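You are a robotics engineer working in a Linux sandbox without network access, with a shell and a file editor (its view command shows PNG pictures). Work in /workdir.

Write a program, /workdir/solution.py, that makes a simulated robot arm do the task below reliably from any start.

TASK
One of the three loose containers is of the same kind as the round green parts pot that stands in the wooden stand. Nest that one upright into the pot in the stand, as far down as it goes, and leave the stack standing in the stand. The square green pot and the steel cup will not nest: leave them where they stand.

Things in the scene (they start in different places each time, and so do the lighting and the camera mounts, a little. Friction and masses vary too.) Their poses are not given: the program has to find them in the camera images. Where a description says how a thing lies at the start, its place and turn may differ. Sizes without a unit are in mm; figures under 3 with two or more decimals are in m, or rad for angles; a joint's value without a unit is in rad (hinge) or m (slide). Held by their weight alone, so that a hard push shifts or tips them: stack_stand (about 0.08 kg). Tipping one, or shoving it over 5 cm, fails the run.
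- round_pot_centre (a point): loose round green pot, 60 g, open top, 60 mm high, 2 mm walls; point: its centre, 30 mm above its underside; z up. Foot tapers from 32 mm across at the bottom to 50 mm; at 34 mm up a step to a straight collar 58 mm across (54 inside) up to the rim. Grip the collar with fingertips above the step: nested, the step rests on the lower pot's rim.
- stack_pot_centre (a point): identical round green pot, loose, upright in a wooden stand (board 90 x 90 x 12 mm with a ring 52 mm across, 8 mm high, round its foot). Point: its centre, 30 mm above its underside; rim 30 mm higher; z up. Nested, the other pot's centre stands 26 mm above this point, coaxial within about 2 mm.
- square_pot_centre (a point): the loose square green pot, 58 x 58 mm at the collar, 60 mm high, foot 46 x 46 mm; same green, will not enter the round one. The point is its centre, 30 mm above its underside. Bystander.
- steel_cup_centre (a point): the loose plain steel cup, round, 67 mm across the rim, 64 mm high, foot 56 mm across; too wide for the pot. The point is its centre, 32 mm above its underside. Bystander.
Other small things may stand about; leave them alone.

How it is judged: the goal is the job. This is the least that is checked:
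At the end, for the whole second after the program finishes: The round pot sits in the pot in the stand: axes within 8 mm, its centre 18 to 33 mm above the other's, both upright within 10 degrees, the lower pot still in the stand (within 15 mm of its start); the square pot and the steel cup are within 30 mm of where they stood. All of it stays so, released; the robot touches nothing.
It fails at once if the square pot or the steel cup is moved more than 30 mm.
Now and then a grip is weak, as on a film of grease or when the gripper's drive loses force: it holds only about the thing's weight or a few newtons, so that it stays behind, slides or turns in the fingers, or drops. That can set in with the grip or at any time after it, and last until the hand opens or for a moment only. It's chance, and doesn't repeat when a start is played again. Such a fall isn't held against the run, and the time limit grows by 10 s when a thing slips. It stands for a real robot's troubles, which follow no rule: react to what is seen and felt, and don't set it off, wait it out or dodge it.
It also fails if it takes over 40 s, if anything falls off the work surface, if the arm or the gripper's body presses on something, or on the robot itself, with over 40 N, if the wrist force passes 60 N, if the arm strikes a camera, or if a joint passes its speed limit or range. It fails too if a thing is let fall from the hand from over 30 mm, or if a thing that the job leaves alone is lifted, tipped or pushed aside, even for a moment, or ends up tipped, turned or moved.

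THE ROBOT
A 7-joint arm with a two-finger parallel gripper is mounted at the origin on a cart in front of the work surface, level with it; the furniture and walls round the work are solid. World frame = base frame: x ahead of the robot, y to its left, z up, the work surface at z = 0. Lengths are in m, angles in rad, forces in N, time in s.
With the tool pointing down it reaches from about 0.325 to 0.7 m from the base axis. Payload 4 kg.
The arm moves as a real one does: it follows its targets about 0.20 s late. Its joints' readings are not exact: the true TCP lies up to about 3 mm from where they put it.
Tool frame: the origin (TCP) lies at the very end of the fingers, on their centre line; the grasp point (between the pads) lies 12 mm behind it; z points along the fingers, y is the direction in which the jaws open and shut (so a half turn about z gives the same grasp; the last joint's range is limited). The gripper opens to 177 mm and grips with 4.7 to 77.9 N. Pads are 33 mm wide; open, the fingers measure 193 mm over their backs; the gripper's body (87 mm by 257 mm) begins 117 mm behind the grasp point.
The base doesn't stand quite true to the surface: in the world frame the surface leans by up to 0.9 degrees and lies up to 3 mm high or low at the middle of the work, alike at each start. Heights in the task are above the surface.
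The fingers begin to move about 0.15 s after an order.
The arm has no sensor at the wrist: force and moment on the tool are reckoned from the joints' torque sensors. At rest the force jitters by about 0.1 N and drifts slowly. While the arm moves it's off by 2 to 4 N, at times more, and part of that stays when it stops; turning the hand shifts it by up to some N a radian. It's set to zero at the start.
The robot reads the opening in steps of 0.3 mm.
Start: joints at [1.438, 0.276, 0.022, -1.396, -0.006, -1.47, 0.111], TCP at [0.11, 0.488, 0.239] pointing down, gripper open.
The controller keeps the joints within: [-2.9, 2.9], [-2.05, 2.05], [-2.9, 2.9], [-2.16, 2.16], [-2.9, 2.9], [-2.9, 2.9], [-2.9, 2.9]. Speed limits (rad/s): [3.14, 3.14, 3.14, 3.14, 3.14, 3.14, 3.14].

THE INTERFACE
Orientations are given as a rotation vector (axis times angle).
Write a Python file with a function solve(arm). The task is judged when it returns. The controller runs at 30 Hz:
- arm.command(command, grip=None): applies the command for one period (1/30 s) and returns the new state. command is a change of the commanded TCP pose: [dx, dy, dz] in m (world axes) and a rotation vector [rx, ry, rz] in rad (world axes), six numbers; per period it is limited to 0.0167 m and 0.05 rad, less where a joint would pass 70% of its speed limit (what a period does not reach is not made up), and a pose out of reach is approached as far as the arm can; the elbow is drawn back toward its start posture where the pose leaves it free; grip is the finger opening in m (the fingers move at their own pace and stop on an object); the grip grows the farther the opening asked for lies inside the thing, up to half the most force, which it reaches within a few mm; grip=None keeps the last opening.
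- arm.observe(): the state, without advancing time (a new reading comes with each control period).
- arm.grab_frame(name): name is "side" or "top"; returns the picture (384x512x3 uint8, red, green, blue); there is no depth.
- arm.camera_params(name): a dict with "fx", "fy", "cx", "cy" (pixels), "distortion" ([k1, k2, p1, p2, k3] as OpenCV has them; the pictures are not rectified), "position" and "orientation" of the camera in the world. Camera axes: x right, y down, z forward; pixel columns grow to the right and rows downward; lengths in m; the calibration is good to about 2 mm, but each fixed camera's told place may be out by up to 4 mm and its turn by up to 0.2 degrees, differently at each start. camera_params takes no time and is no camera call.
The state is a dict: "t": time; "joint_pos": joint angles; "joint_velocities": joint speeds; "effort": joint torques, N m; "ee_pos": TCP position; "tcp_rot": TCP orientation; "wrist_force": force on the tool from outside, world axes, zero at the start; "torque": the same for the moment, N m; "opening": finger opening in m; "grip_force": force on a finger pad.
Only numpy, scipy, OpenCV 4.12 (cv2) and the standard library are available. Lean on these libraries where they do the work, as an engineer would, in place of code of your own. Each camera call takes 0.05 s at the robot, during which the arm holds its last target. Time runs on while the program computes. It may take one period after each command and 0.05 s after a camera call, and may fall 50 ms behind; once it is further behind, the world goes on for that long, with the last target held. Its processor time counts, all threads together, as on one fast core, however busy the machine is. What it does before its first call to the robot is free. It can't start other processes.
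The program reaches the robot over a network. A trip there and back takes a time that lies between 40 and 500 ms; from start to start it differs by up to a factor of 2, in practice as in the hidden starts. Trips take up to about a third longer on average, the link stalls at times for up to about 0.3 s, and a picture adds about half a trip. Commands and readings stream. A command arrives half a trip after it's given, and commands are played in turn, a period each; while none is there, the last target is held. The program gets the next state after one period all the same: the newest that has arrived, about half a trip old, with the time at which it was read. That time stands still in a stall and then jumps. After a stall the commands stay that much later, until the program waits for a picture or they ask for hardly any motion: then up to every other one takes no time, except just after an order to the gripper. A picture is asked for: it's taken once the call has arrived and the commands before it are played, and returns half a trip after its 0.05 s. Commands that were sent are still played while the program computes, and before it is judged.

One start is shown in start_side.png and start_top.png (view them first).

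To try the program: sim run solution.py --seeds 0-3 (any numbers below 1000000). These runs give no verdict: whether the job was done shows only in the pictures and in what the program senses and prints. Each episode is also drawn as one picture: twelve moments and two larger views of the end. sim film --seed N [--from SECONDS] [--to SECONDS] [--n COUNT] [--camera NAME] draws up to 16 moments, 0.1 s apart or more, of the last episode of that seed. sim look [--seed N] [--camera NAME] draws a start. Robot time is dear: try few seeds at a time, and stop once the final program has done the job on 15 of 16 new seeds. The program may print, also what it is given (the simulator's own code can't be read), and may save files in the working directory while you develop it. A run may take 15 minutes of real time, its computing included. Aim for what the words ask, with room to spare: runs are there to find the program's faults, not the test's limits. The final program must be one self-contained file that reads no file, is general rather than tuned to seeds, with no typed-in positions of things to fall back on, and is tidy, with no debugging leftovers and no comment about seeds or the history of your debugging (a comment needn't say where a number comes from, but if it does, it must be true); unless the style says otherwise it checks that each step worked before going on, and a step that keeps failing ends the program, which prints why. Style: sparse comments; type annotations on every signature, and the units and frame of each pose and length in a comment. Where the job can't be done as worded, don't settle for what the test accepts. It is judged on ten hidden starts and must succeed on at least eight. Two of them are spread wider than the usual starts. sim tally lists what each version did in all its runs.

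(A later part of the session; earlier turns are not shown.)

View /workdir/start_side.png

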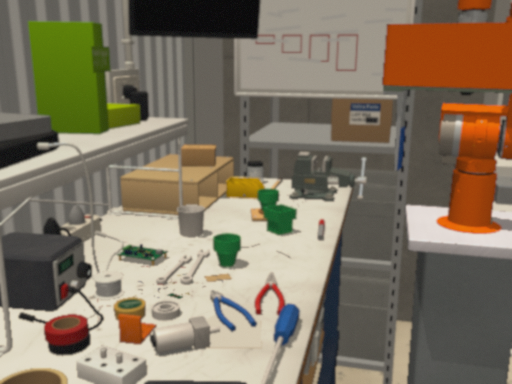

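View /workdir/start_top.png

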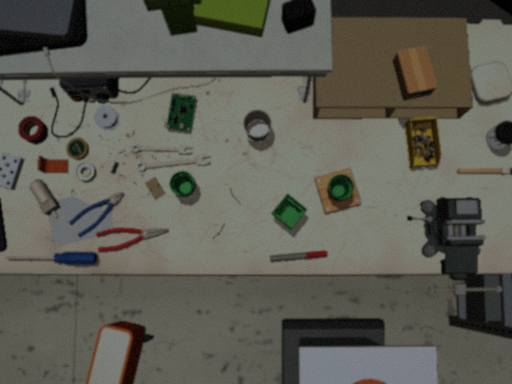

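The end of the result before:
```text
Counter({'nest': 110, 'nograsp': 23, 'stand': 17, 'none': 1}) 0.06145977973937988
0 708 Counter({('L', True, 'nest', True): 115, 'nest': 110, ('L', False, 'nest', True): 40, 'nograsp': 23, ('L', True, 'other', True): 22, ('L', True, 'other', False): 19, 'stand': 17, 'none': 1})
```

```bash
cd /workdir; cp solution.py solution_dbg.py; sed -i '/#DBG/d' solution.py; awk 'length>120{print FILENAME":"NR": "length}' solution.py; cat solution.py
```

```text
solution.py:241: 121
solution.py:263: 127
solution.py:345: 121
solution.py:446: 121
solution.py:463: 128
solution.py:467: 125
solution.py:561: 121
"""Nest the loose round pot into the pot in the wooden stand.

The hand grips the collar while leaning about its jaw axis, so that both cameras see the held pot.
It is measured against the lower pot in the same cameras, which cancels their mounting errors.

Lengths are in m, angles in rad and positions in the world frame unless a comment says otherwise.
A hand pose is [x, y, z, yaw, lean]: the TCP, the heading of the tool's x axis, and the tilt about
the (always level) jaw axis, positive with the wrist behind that heading.
"""
from __future__ import annotations

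import itertools
from collections import deque
from dataclasses import dataclass, field
from typing import Any, Callable, Iterator, Sequence

import cv2
import numpy as np
from scipy import ndimage
from scipy.optimize import least_squares
from scipy.spatial.transform import Rotation

Array = np.ndarray
X, Y, Z = np.eye(3)


def ring(radius: float, height: float, corners: int = 24) -> Array:
    """Points (m) on a level circle about the z axis."""
    angle = (np.arange(corners) + 0.5) * 2 * np.pi / corners
    return np.c_[radius * np.cos(angle), radius * np.sin(angle), np.full(corners, height)]


def block(low: Sequence[float], high: Sequence[float], counts: Sequence[int]) -> Array:
    """A grid of points (m) that fills the box between two corners."""
    return np.array(list(itertools.product(*map(np.linspace, low, high, counts))))


# Convex parts of each container: m, about its centre, z toward its mouth.
ROUND = [np.r_[ring(0.029, 0.004), ring(0.029, 0.030)], np.r_[ring(0.016, -0.030), ring(0.025, 0.004)]]
IN_STAND = [ROUND[0], np.r_[ring(0.018, -0.022), ring(0.025, 0.004)]]  # the ring hides the rest
SQUARE = [np.r_[ring(0.041, 0.004, 4), ring(0.041, 0.030, 4)],
          np.r_[ring(0.0325, -0.030, 4), ring(0.0325, 0.004, 4)]]
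CUP = [np.r_[ring(0.028, -0.032), ring(0.0335, 0.032)]]
POT_CENTRE, CUP_CENTRE, BOARD = 0.030, 0.032, 0.012  # m above the surface
STEP, NESTED = 0.004, 0.026  # m above a pot's centre: its step, and the centre of a pot nested in it
COLLAR = 0.058  # m across
UPRIGHT = 0.2  # rad: a pot tilted less than this is gripped as a standing one
LYING_TILT, LYING_CENTRE = 1.2, 0.026  # rad from upright and m above the surface, for a pot on its side

WORK_AREA = np.array([[0.31, -0.13], [0.73, 0.53]])  # m, world: least and greatest x, y
# Keep-out boxes round the bench's fixtures: x from, x to, y from, y to, top (m, world).
FIXTURES = np.array([
    [0.720, 2.0, 0.10, 2.0, 0.25],  # shelf
    [0.780, 2.0, 0.10, 2.0, 0.55],  # what stands on the shelf
    [0.695, 2.0, -2.0, 0.12, 0.09],  # desk organiser
    [0.740, 2.0, -2.0, 0.00, 0.16],  # what stands on the organiser
    [0.200, 0.50, -2.0, -0.13, 0.13],  # vice
])
FREE_TURN_X = 0.55  # m, world: up to here the hand can turn clear of the shelf

SHOULDER = np.array([0.0, 0.0, 0.234])  # m, world
WRIST_BACK, PAD_BACK = 0.389, 0.012  # m behind the TCP: the wrist and the grasp point
WRIST_RANGE = (0.415, 0.80)  # m from the shoulder
YAW_RANGE = 2.45  # rad either side of the arm's own heading
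PAD_HALF = 0.0165  # m
CANT = 0.47  # rad between the hand and an upright pot's axis
OPEN, SHUT = 0.082, 0.050  # m, finger openings
CARRY = 0.116  # m, world z of the carried pot's centre
LOOKOUT = np.array([0.5, -0.14, 0.2, np.pi / 2, CANT])  # hand pose that hides nothing from the cameras
HOVER = 0.046  # m above the nested place: the foot is still clear of the lower rim
PERIOD = 1 / 30  # s
TIME_LIMIT, SLIP_TIME = 40.0, 10.0  # s
ATTEMPTS = 4


class Failure(Exception):
    """The job cannot go on."""


class Slip(Exception):
    """The pot is not, or no longer, in the fingers."""


@dataclass
class Body:
    shape: list[Array]  # m, own frame
    centre: Array  # m, world
    turn: Rotation = field(default_factory=Rotation.identity)  # own frame to world

    def parts(self) -> list[Array]:
        """The corners (m, world) of each convex part."""
        matrix = self.turn.as_matrix()
        return [part @ matrix.T + self.centre for part in self.shape]

    def axis(self) -> Array:
        return self.turn.apply(Z)

    def tilt(self) -> float:
        return float(np.arccos(np.clip(self.axis()[2], -1, 1)))


@dataclass
class Scene:
    pot: Body
    stack: Body
    square: Body
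    cups: list[Body]  # every place where the cup may be: its shadow can look much like it
    hand: Array  # hand pose while the cameras looked
    fixed_green: Array  # top camera's mask of everything green but the loose pot


# ---------------------------------------------------------------- seeing

class Camera:
    NORMALS = ring(1.0, 0.0, 72)[:, :2]

    def __init__(self, params: dict[str, Any]) -> None:
        self.matrix = np.array([[params["fx"], 0, params["cx"]], [0, params["fy"], params["cy"]], [0, 0, 1.0]])
        self.distortion = np.asarray(params["distortion"], float)
        self.position = np.asarray(params["position"], float)  # m, world
        self.rotvec = np.asarray(params["orientation"], float)  # rad, camera to world
        self.inset = 0.3  # px by which blur draws a pot's edge inward

    def project(self, points: Array) -> Array:
        """Pixels of points (m, world)."""
        offsets = np.reshape(points, (-1, 3)) - self.position
        return cv2.projectPoints(offsets, -self.rotvec, np.zeros(3), self.matrix, self.distortion)[0][:, 0]

    def on_plane(self, pixel: Array, height: float) -> Array:
        """The point (m, world) seen at a pixel on the level plane z = height (m)."""
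        flat = cv2.undistortPoints(np.reshape(pixel, (1, 1, 2)).astype(float), self.matrix, self.distortion)
        ray = Rotation.from_rotvec(self.rotvec).apply([*flat[0, 0], 1.0])
        return self.position + ray * (height - self.position[2]) / ray[2]

    def distance(self, bodies: Sequence[Body], pixels: Array) -> Array:
        """Signed distance (px, negative inside) of pixels from the bodies' joint outline."""
        along = pixels @ self.NORMALS.T
        least = np.full(pixels.shape[:-1], 99.0)
        for body in bodies:
            for part in body.parts():
                least = np.minimum(least, (along - (self.project(part) @ self.NORMALS.T).max(0)).max(-1))
        return least + self.inset


class View:
    """One picture, its green areas, and their edges to a fraction of a pixel."""

    def __init__(self, camera: Camera, picture: Array) -> None:
        self.camera = camera
        some = picture[::4, ::4].reshape(-1, 3)
        white = np.median(some[some.min(1) >= np.percentile(some.min(1), 75)], axis=0)
        self.picture = cv2.GaussianBlur((picture * (150 / white)).astype(np.float32), (0, 0), 0.6)
        red, green, blue = cv2.split(self.picture)
        excess = cv2.GaussianBlur(0.9 * green - np.maximum(red, blue), (0, 0), 0.8)
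        self.green = ndimage.binary_opening(ndimage.binary_fill_holes(excess > 2), iterations=2)

        contours, _ = cv2.findContours(self.green.astype(np.uint8), cv2.RETR_EXTERNAL, cv2.CHAIN_APPROX_NONE)
        coarse = np.concatenate([np.zeros((0, 1, 2), int), *contours])[:, 0]
        soft = cv2.GaussianBlur(self.green.astype(np.float32), (0, 0), 1.5)
        outward = -np.dstack([cv2.Sobel(soft, -1, 1, 0), cv2.Sobel(soft, -1, 0, 1)])[coarse[:, 1], coarse[:, 0]]
        outward /= np.linalg.norm(outward, axis=1, keepdims=True) + 1e-9
        steps = np.linspace(-2.0, 2.5, 10)  # px
        across = coarse[:, None] + steps[:, None] * outward[:, None]
        # This mix is nearly flat over a pot, lit or shaded, and rises at its edge.
        profile = ndimage.map_coordinates(red - 0.45 * green, [across[..., 1], across[..., 0]], order=1)
        rise = np.clip(np.gradient(profile, axis=1), 1e-2, None) ** 3
        self.edges = coarse + outward * (rise @ steps / rise.sum(1))[:, None]

    def colours(self, points: Array) -> Array:
        """Colours at a 2-D array of points (m, world)."""
        pixels = self.camera.project(points).astype(np.float32).reshape(*points.shape[:-1], 2)
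        return cv2.remap(self.picture, pixels, None, cv2.INTER_LINEAR, borderMode=cv2.BORDER_REPLICATE)

    def edges_of(self, body: Body, reach: float, others: Sequence[Body] = ()) -> Array:
        """Edge pixels within reach (px) of a body's outline that are not on or behind the others."""
        near = self.edges[np.linalg.norm(self.edges - self.camera.project(body.centre), axis=1) < 30 + reach]
        return near[(self.camera.distance([body], near) < reach) & (self.camera.distance(others, near) > 2.0)]


def fit(model: Callable[[Array], Body], start: Sequence[float], seen: Sequence[tuple[Camera, Array]],
        stiffness: Array | float = 0.0) -> tuple[Body, float]:
    """Fit a body's outline to edge pixels; returns it and the mean misfit (px).

    The stiffness (px per unit of each parameter) draws the parameters toward their start.
    """
    count = sum(len(pixels) for _, pixels in seen)
    x = np.array(start, float)
    if count < 20:
        return model(x), np.inf

    def misfit(x: Array) -> Array:
        body = model(x)
        return np.concatenate([camera.distance([body], pixels) for camera, pixels in seen]
                              + [stiffness * (x - start)])

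    for loss in ("soft_l1", "cauchy"):
        result = least_squares(misfit, x, loss=loss, f_scale=0.5, x_scale="jac", ftol=3e-3, max_nfev=15)
        x = result.x
    return model(x), float(np.minimum(np.abs(result.fun[:count]), 2.0).mean())


def loose_pot(x: Array) -> Body:
    """Model of a round pot upright on the surface; parameters x, y (m, world)."""
    return Body(ROUND, np.r_[x, POT_CENTRE])


def stand_pot(x: Array) -> Body:
    """Model of the pot in the stand; parameters x, y (m, world)."""
    return Body(IN_STAND, np.r_[x, BOARD + POT_CENTRE])


def square_pot(x: Array) -> Body:
    """Model of the square pot; parameters x, y (m, world) and yaw (rad)."""
    return Body(SQUARE, np.r_[x[:2], POT_CENTRE], Rotation.from_rotvec(x[2] * Z))


def green_blobs(view: View, mask: Array, least_area: int) -> list[tuple[int, Array]]:
    """Area (px) and place (m, world) of each blob of a top mask in the work area."""
    _, _, stats, centres = cv2.connectedComponentsWithStats(mask.astype(np.uint8))
    blobs = [(int(area), view.camera.on_plane(centre, 0.04)) for area, centre in zip(stats[1:, 4], centres[1:])]
    return [(area, place) for area, place in blobs
            if area >= least_area and np.all(place[:2] > WORK_AREA[0]) and np.all(place[:2] < WORK_AREA[1])]


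def wood_share(view: View, pot: Body) -> float:
    """How much of the surface round a pot has the colour of wood."""
    red, _, blue = view.colours((ring(0.039, BOARD) + pot.centre * [1, 1, 0])[None])[0].T
    return float(np.mean(red - blue > 0.2 * red))


def find_cups(view: View, pots: Sequence[Body]) -> list[Body]:
    """The places that best show a circular edge the size of the cup's rim."""
    cell, pad = 0.002, 20  # m, cells
    xs, ys = (np.arange(low - pad * cell, high + pad * cell, cell) for low, high in WORK_AREA.T)
    grid = np.stack(np.meshgrid(xs, ys, 2 * CUP_CENTRE, indexing="ij"), -1)[:, :, 0]  # m, world
    slope_x, slope_y = np.gradient(np.log(view.colours(grid).mean(-1) + 10))
    score = np.zeros_like(slope_x)
    for normal in ring(1.0, 0.0, 36)[:, :2]:
        radial = np.abs(slope_x * normal[0] + slope_y * normal[1])
        tangential = np.abs(slope_x * normal[1] - slope_y * normal[0])
        score += np.roll(np.clip(radial - 2 * tangential, 0, 0.03), np.round(-0.033 / cell * normal).astype(int), (0, 1))
    grid, score = grid[pad:-pad, pad:-pad], score[pad:-pad, pad:-pad]
    for pot in pots:
        score[np.linalg.norm(grid[..., :2] - pot.centre[:2], axis=-1) < 0.06] = 0
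    peaks = (score == ndimage.maximum_filter(score, 15)) & (score > 0.88 * score.max())
    return [Body(CUP, place - CUP_CENTRE * Z) for place in grid[peaks]]


def find_scene(top: View, hand: Array) -> Scene:
    depth = ndimage.distance_transform_edt(top.green)  # px; its peaks part green things that touch
    peaks = ndimage.binary_dilation((depth == ndimage.maximum_filter(depth, 17)) & (depth > 8), iterations=3)
    blobs = []
    for _, place in green_blobs(top, peaks, 1):
        seen = [(top.camera, top.edges_of(loose_pot(place[:2]), 7))]
        blobs.append((*fit(loose_pot, place[:2], seen), seen))
    blobs.sort(key=lambda blob: blob[1])
    if len(blobs) < 3 or blobs[1][1] > 0.7:
        raise Failure("the top camera does not show two round green pots and a square one")
    (pot, _, _), (stack, _, seen) = sorted(blobs[:2], key=lambda blob: wood_share(top, blob[0]))
    if wood_share(top, stack) < 0.3:
        raise Failure("neither round pot stands on wood")
    stack, _ = fit(stand_pot, stack.centre[:2], seen)
    square, _ = min((fit(square_pot, [*body.centre[:2], yaw], seen) for body, _, seen in blobs[2:] for yaw in (0.0, 0.5, 1.0)),
                    key=lambda found: found[1])
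    rows, columns = np.nonzero(top.green)
    fixed_green = np.zeros_like(top.green)
    fixed_green[rows, columns] = top.camera.distance([pot], np.c_[columns, rows]) > 3
    fixed_green = ndimage.binary_dilation(fixed_green, iterations=2)
    return Scene(pot, stack, square, find_cups(top, [pot, stack, square]), hand, fixed_green)


def align_side(side: View, scene: Scene) -> None:
    """Shift the side camera's picture centre so that it sees the pots where the top camera does."""
    camera, bodies = side.camera, [scene.pot, scene.stack, scene.square]
    pixels = np.unique(np.concatenate([side.edges_of(body, 9) for body in bodies]), axis=0)
    pixels = pixels[camera.distance(scene.cups, pixels) > 2.0]
    shifts = block((-7, -7), (7, 7), (11, 11))  # px
    cost = np.minimum(np.abs(camera.distance(bodies, pixels[::2] - shifts[:, None])), 2.0).sum(1)

    def misfit(x: Array) -> Array:
        return np.r_[camera.distance(bodies, pixels - x[:2]) + x[2], x[2]]

    result = least_squares(misfit, [*shifts[cost.argmin()], 0.0], loss="cauchy", f_scale=0.5, ftol=1e-3)
    if np.sum(np.abs(result.fun) < 1.0) < 30:
        raise Failure("the side camera does not show the pots where the top camera does")
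    camera.matrix[:2, 2] += result.x[:2]
    camera.inset += result.x[2]


def refit_stack(top: View, side: View, scene: Scene) -> Body:
    """The pot in the stand from both cameras, which gives its height too."""
    seen = [(top.camera, top.edges_of(scene.stack, 4, [scene.square, scene.pot])),
            (side.camera, side.edges_of(scene.stack, 4, [scene.square, scene.pot, *scene.cups]))]
    stack, misfit = fit(lambda x: Body(IN_STAND, x), scene.stack.centre, seen, 100.0)
    return stack if misfit < 0.7 else scene.stack


def find_held(top: View, side: View, scene: Scene, expected: Body, pose: Array) -> Body | None:
    """The pot in the fingers at a hand pose, free to slide and to turn about the jaw axis."""
< truncated lines 307-400 >
...n(1), -1.0)


def path_is_clear(poses: Sequence[Array], scene: Scene) -> bool:
    steps = np.concatenate([np.linspace(a, b, 8) for a, b in zip(poses, poses[1:])])
    return bool(clearance(steps, scene).min() > 0.005)


def holding_pose(centre: Array, yaw: float, cant: float, axis: Array = Z) -> Array:
    """The hand pose that holds a pot's collar with the fingertips just above its step.

    The pot's centre (m) and axis are in the world frame; cant is the angle (rad) from the hand to that axis.
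    """
    heading = np.array([np.cos(yaw), np.sin(yaw), 0.0])
    lean = cant - np.arctan2(axis @ heading, axis[2])
    rise = STEP + 0.004 + PAD_BACK * np.cos(cant) + PAD_HALF * abs(np.sin(cant))  # m along the pot's axis
    return np.r_[centre + rise * axis + PAD_BACK * (np.sin(lean) * heading - np.cos(lean) * Z), yaw, lean]


def raised(pose: Array, height: float) -> Array:
    """A hand pose moved up by a height (m)."""
    return pose + np.r_[0.0, 0.0, height, 0.0, 0.0]


def inboard(pose: Array) -> Array:
    """A hand pose drawn back from the shelf."""
    return np.r_[min(pose[0], FREE_TURN_X), pose[1:]]


@dataclass
class Plan:
    grasp: Array  # hand pose
    carry: list[Array]  # hand poses that end with the pot upright at the spot
    spot: Array  # m, world: the pot's centre at the end of the carry


def approach(grasp: Array) -> list[Array]:
    """Hand poses that lead to just above a grasp."""
    above = np.r_[grasp[:2], max(grasp[2] + 0.04, 0.105), grasp[3:]]
    return [inboard(raised(above, 0.015)), above]


def retreat(pose: Array, scene: Scene) -> list[Array]:
    """Hand poses that lead straight up from a pose and on to the lookout."""
    clear = np.r_[pose[:2], 0.19, pose[3:]]
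    direct = [clear, inboard(clear), LOOKOUT]
    return direct if path_is_clear(direct, scene) else [clear, np.r_[inboard(clear)[:4], 0.0], LOOKOUT]


def grasps(scene: Scene) -> Iterator[tuple[Array, float]]:
    """Hand poses that grip the loose pot, each with its cant (rad), the best first."""
    pot, axis = scene.pot, scene.pot.axis()
    if pot.tilt() < UPRIGHT:
        axis, options = Z, [(yaw, cant, 0.0) for yaw in np.arange(-2.2, 3.3, 0.1) for cant in CANT + 0.15 * np.arange(3)]
    else:
        # The jaws close across a lying pot, and turn it square if they come a little askew.
        mouth = np.arctan2(axis[1], axis[0])
        options = [(mouth + half * np.pi + skew, cant * (-1) ** half, skew) for half in range(-2, 3)
                   for cant in np.arange(CANT, 1.35, 0.12) for skew in (0.0, -0.15, 0.15, -0.3, 0.3)]
    poses = np.array([holding_pose(pot.centre, yaw, cant, axis) for yaw, cant, _ in options])
    yaws, cants, skews = np.transpose(options)
    gaps = clearance(poses, scene)
    cost = (-150 * np.minimum(gaps, 0.022) + 0.3 * np.abs(yaws - np.sign(cants) * np.pi / 2) + 4 * np.abs(skews)
            + 1.5 * np.abs(np.abs(cants) - CANT - 0.15 * pot.tilt()) + 0.3 * (cants < 0))
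    return ((poses[i], cants[i]) for i in np.argsort(cost)
            if gaps[i] > 0.005 and path_is_clear([scene.hand, *approach(poses[i])], scene))


def viewing_spots(scene: Scene, top: Camera) -> list[Array]:
    """Places (m, world) near the stack where the top camera sees a carried pot against no other green."""
    spots = [np.r_[scene.stack.centre[:2], CARRY] + offset for radius in (0.08, 0.11, 0.14) for offset in ring(radius, 0.0, 16)]
    spots = [spot for spot in spots if 0.42 < spot[0] < 0.62]
    gaps = top.distance([scene.stack, scene.square], top.project(np.array(spots)))  # px
    return sorted((spot for spot, gap in zip(spots, gaps) if gap > 20),
                  key=lambda spot: np.linalg.norm(spot - scene.pot.centre) + 1.5 * np.linalg.norm(spot - scene.stack.centre))


def carry_to(scene: Scene, grasp: Array, end: Array) -> list[Array]:
    """Hand poses that lift the pot from a grasp and bring it to an end pose."""
    lifted = raised(grasp, CARRY - scene.pot.centre[2])
    return [lifted, inboard(lifted), end]


def plan_nesting(scene: Scene, top: Camera) -> Plan | None:
    spots = viewing_spots(scene, top)
    for grasp, cant in itertools.islice(grasps(scene), 12):
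        # The wrist leans to the robot's right, away from both cameras.
        for yaw in np.sign(cant) * np.pi / 2 + np.array([0.0, -0.3, 0.3, -0.6, 0.6]):
            seated = holding_pose(scene.stack.centre + NESTED * Z, yaw, cant)
            if not path_is_clear([raised(seated, HOVER), raised(seated, 0.004)], scene):
                continue
            for spot in spots:
                carry = carry_to(scene, grasp, holding_pose(spot, yaw, cant))
                if path_is_clear([*carry, raised(seated, HOVER)], scene):
                    return Plan(grasp, carry, spot)
    return None


def plan_standing_up(scene: Scene) -> Plan | None:
    """Set the pot upright on a free spot, for when no grasp of it serves for nesting."""
    others = np.array([body.centre[:2] for body in (scene.stack, scene.square, *scene.cups)])
    spots = [spot for spot in block((0.42, 0.05, CARRY), (0.60, 0.38, CARRY), (5, 9, 1))
             if np.linalg.norm(others - spot[:2], axis=1).min() > 0.1]
    spots.sort(key=lambda spot: np.linalg.norm(spot - scene.pot.centre))
    for grasp, cant in itertools.islice(grasps(scene), 6):
        yaws = sorted(np.arange(-2.1, 3.1, 0.3), key=lambda yaw: abs(yaw - grasp[3]))
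        for spot in spots:
            ends = np.array([holding_pose(spot, yaw, cant) for yaw in yaws])
            for end in ends[clearance(raised(ends, POT_CENTRE - CARRY), scene) > 0.012]:
                carry = carry_to(scene, grasp, end)
                if path_is_clear(carry, scene):
                    return Plan(grasp, carry, spot)
    return None


# ---------------------------------------------------------------- moving

class Robot:
    def __init__(self, arm: Any) -> None:
        self.arm = arm
        self.state = arm.observe()
        self.cameras = {name: Camera(arm.camera_params(name)) for name in ("top", "side")}
        self.resync()
        heading = self.turn.apply(X)
        self.pose = np.r_[self.position, np.arctan2(heading[1], heading[0]), 0.0]  # the hand pose aimed for
        self.grip = OPEN  # m
        self.loaded = False

    def resync(self) -> None:
        """Take the resting arm's reading for its commanded pose, so that the next steps make up any shortfall."""
        self.position = np.array(self.state["ee_pos"], float)  # m, world
        self.turn = Rotation.from_rotvec(self.state["tcp_rot"])  # tool to world

    def look(self, *names: str) -> list[View]:
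        pictures = [self.arm.grab_frame(name) for name in names]
        self.state = self.arm.observe()
        return [View(self.cameras[name], picture) for name, picture in zip(names, pictures)]

    def step(self) -> None:
        """Spend one period heading for self.pose."""
        shift, spin = self.pose[:3] - self.position, (tool_turn(self.pose) * self.turn.inv()).as_rotvec()
        shift /= max(1.0, np.linalg.norm(shift) / 0.016)
        spin /= max(1.0, np.linalg.norm(spin) / 0.048)
        self.state = self.arm.command([*shift, *spin], self.grip)
        self.position, self.turn = self.position + shift, Rotation.from_rotvec(spin) * self.turn
        if self.loaded and self.state["opening"] < COLLAR - 0.005:
            raise Slip("the pot slipped out of the fingers")

    def move(self, *poses: Array, speed: float = 0.4, spin: float = 0.85) -> None:
        """Go through hand poses in one smooth motion with peak speeds in m/s and rad/s."""
        path = np.array([self.pose, *poses])
        legs = np.diff(path, axis=0)
        times = np.maximum(np.linalg.norm(legs[:, :3], axis=1) / speed, np.linalg.norm(legs[:, 3:], axis=1) / spin)
        times = np.r_[0.0, np.cumsum(times + 1e-6)]  # s at peak speed
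        ramp = np.hanning(13)
        rate = np.convolve(np.ones(max(1, int(np.ceil(times[-1] / PERIOD)))), ramp[1:-1])
        for time in np.cumsum(rate) / rate.sum() * times[-1]:
            self.pose = np.array([np.interp(time, times, column) for column in path.T])
            self.step()

    def wait_for(self, key: str, goal: Array | float, within: float, spread: float) -> bool:
        """Hold the pose until a reading is within a distance of its goal and varies by less than a spread (m)."""
        recent: deque[Array] = deque(maxlen=7)
        for _ in range(60):
            last = self.state["t"]
            self.step()
            if self.state["t"] > last:
                recent.append(self.state[key])
            if len(recent) == 7 and np.ptp(recent, axis=0).max() < spread and np.linalg.norm(recent[-1] - goal) < within:
                return True
        return False

    def settle(self) -> bool:
        return self.wait_for("ee_pos", self.pose[:3], 0.008, 0.001)

    def arrive(self) -> None:
        """Come to rest at self.pose by the joints' readings."""
        for _ in range(3):
            self.settle()
            self.resync()
            miss = np.linalg.norm(self.position - self.pose[:3])  # m
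            if miss < 0.006 and (tool_turn(self.pose) * self.turn.inv()).magnitude() < 0.04:
                return
        raise Failure("the arm does not reach the pose asked of it")

    def open_fingers(self) -> None:
        self.loaded, self.grip = False, OPEN
        if not self.wait_for("opening", OPEN, 0.004, 0.02):
            raise Failure("the fingers do not open")

    def take_hold(self) -> None:
        """Close on the collar; a grip that feels weak is taken anew."""
        for _ in range(2):
            self.grip = SHUT
            self.wait_for("opening", COLLAR, 0.01, 0.0006)
            if not COLLAR - 0.004 < self.state["opening"] < COLLAR + 0.007:
                break
            if self.state["grip_force"] > 12:
                self.loaded = True
                return
            self.open_fingers()
        raise Slip("the fingers found no firm hold on the collar")

    def lower(self, height: float) -> bool:
        """Go down until the pot is felt to rest, at most to just below a TCP height (m, world); True if felt."""
        forces = deque([self.state["wrist_force"][2]] * 18, maxlen=18)  # N, world z
        floor, waited = height - 0.002, 0
        while waited < 12:
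            speed = 0.022 if self.pose[2] > height + 0.014 else 0.011  # m/s
            self.pose[2] = max(floor, self.pose[2] - speed * PERIOD)
            waited += self.pose[2] == floor
            self.step()
            forces.append(self.state["wrist_force"][2])
            if min(forces[-1], forces[-2]) - np.median(forces) > 4.0:
                self.pose[2] = max(self.pose[2], self.state["ee_pos"][2]) + 0.001
                return True
        return False


# ---------------------------------------------------------------- the job

def pick(robot: Robot, plan: Plan) -> None:
    robot.move(*approach(plan.grasp), spin=1.1)
    robot.arrive()
    robot.move(plan.grasp, speed=0.12)
    robot.settle()
    robot.take_hold()
    robot.move(*plan.carry, speed=0.22)


def set_down(robot: Robot, pose: Array) -> None:
    """Lower the held pot to the surface, which it should meet at a hand pose."""
    robot.move(raised(pose, 0.03), speed=0.1)
    robot.arrive()
    robot.lower(pose[2] - 0.004)


def measure_held(robot: Robot, scene: Scene, expected: Body) -> Body | None:
    """The held pot where the top camera has it, after any turn in the fingers is evened out."""
    for _ in range(3):
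        robot.arrive()
        side, top = robot.look("side", "top")
        robot.resync()
        pot = find_held(top, side, scene, expected, robot.pose)
        if pot is None:
            continue
        if pot.tilt() < 0.1:
            return pot
        jaw = tool_turn(robot.pose).apply(Y)
        swing = np.arcsin(np.cross(pot.axis(), Z) @ jaw)  # rad about the jaw axis
        evened = robot.pose + np.r_[0.0, 0.0, 0.0, 0.0, swing]
        if not path_is_clear([robot.pose, evened], scene):
            break
        expected = Body(ROUND, evened[:3] + Rotation.from_rotvec(swing * jaw).apply(pot.centre - evened[:3]))
        robot.move(evened)
    return None


def nest(robot: Robot, scene: Scene, plan: Plan) -> None:
    """Bring the held pot from the viewing spot into the stack, or put it back if that does not work."""
    for _ in range(2):
        pot = measure_held(robot, scene, Body(ROUND, plan.spot))
        if pot is None:
            break
        shown = robot.pose.copy()
        seated = np.r_[robot.position + scene.stack.centre + NESTED * Z - pot.centre, shown[3:]]
        hover = raised(seated, HOVER)
        robot.move(raised(shown, max(0.0, hover[2] - shown[2])), hover, speed=0.16)
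        if not robot.settle():
            robot.arrive()
        felt = robot.lower(seated[2])
        if not felt or robot.pose[2] < seated[2] + 0.02:
            return
        print("the pot's foot met the rim")
        robot.move(raised(hover, 0.01), shown, speed=0.15)
    print("the pot does not sit right in the fingers; putting it back")
    robot.move(*plan.carry[::-1], speed=0.22)
    set_down(robot, plan.grasp)


def attempt(robot: Robot, scene: Scene) -> None:
    """Move the loose pot one step on: into the stack if it can be, otherwise upright on to a free spot."""
    if plan := plan_nesting(scene, robot.cameras["top"]):
        pick(robot, plan)
        nest(robot, scene, plan)
    elif scene.pot.tilt() >= UPRIGHT and (plan := plan_standing_up(scene)):
        pick(robot, plan)
        set_down(robot, raised(plan.carry[-1], POT_CENTRE - CARRY))
    else:
        raise Failure("no grasp of the loose pot is in reach and clear of its neighbours")


def run(robot: Robot) -> None:
    top, side = robot.look("top", "side")
    scene = find_scene(top, robot.pose.copy())
    align_side(side, scene)
    scene.stack = refit_stack(top, side, scene)
    deadline = TIME_LIMIT
    for _ in range(ATTEMPTS):
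        try:
            attempt(robot, scene)
        except Slip as slip:
            print(f"{robot.state['t']:.1f} s: {slip}")
            deadline = TIME_LIMIT + SLIP_TIME
        robot.open_fingers()
        way_out = retreat(robot.pose, scene)
        if robot.state["t"] > deadline - 5.0:
            robot.move(way_out[0], speed=0.3)
            raise Failure("no time is left to check the stack")
        robot.move(*way_out, speed=0.3, spin=1.1)
        robot.arrive()
        scene.hand = LOOKOUT
        side, top = robot.look("side", "top")
        if rise := nested_rise(top, side, scene):
            print(f"{robot.state['t']:.1f} s: nested, {rise * 1000:.1f} mm above the lower pot")
            return
        scene.pot = find_pot_again(top, side, scene)
        scene.stack = refit_stack(top, side, scene)
    raise Failure(f"the pot is not nested after {ATTEMPTS} attempts")


def solve(arm: Any) -> None:
    try:
        run(Robot(arm))
    except Failure as failure:
        print(f"stopped: {failure}")
```

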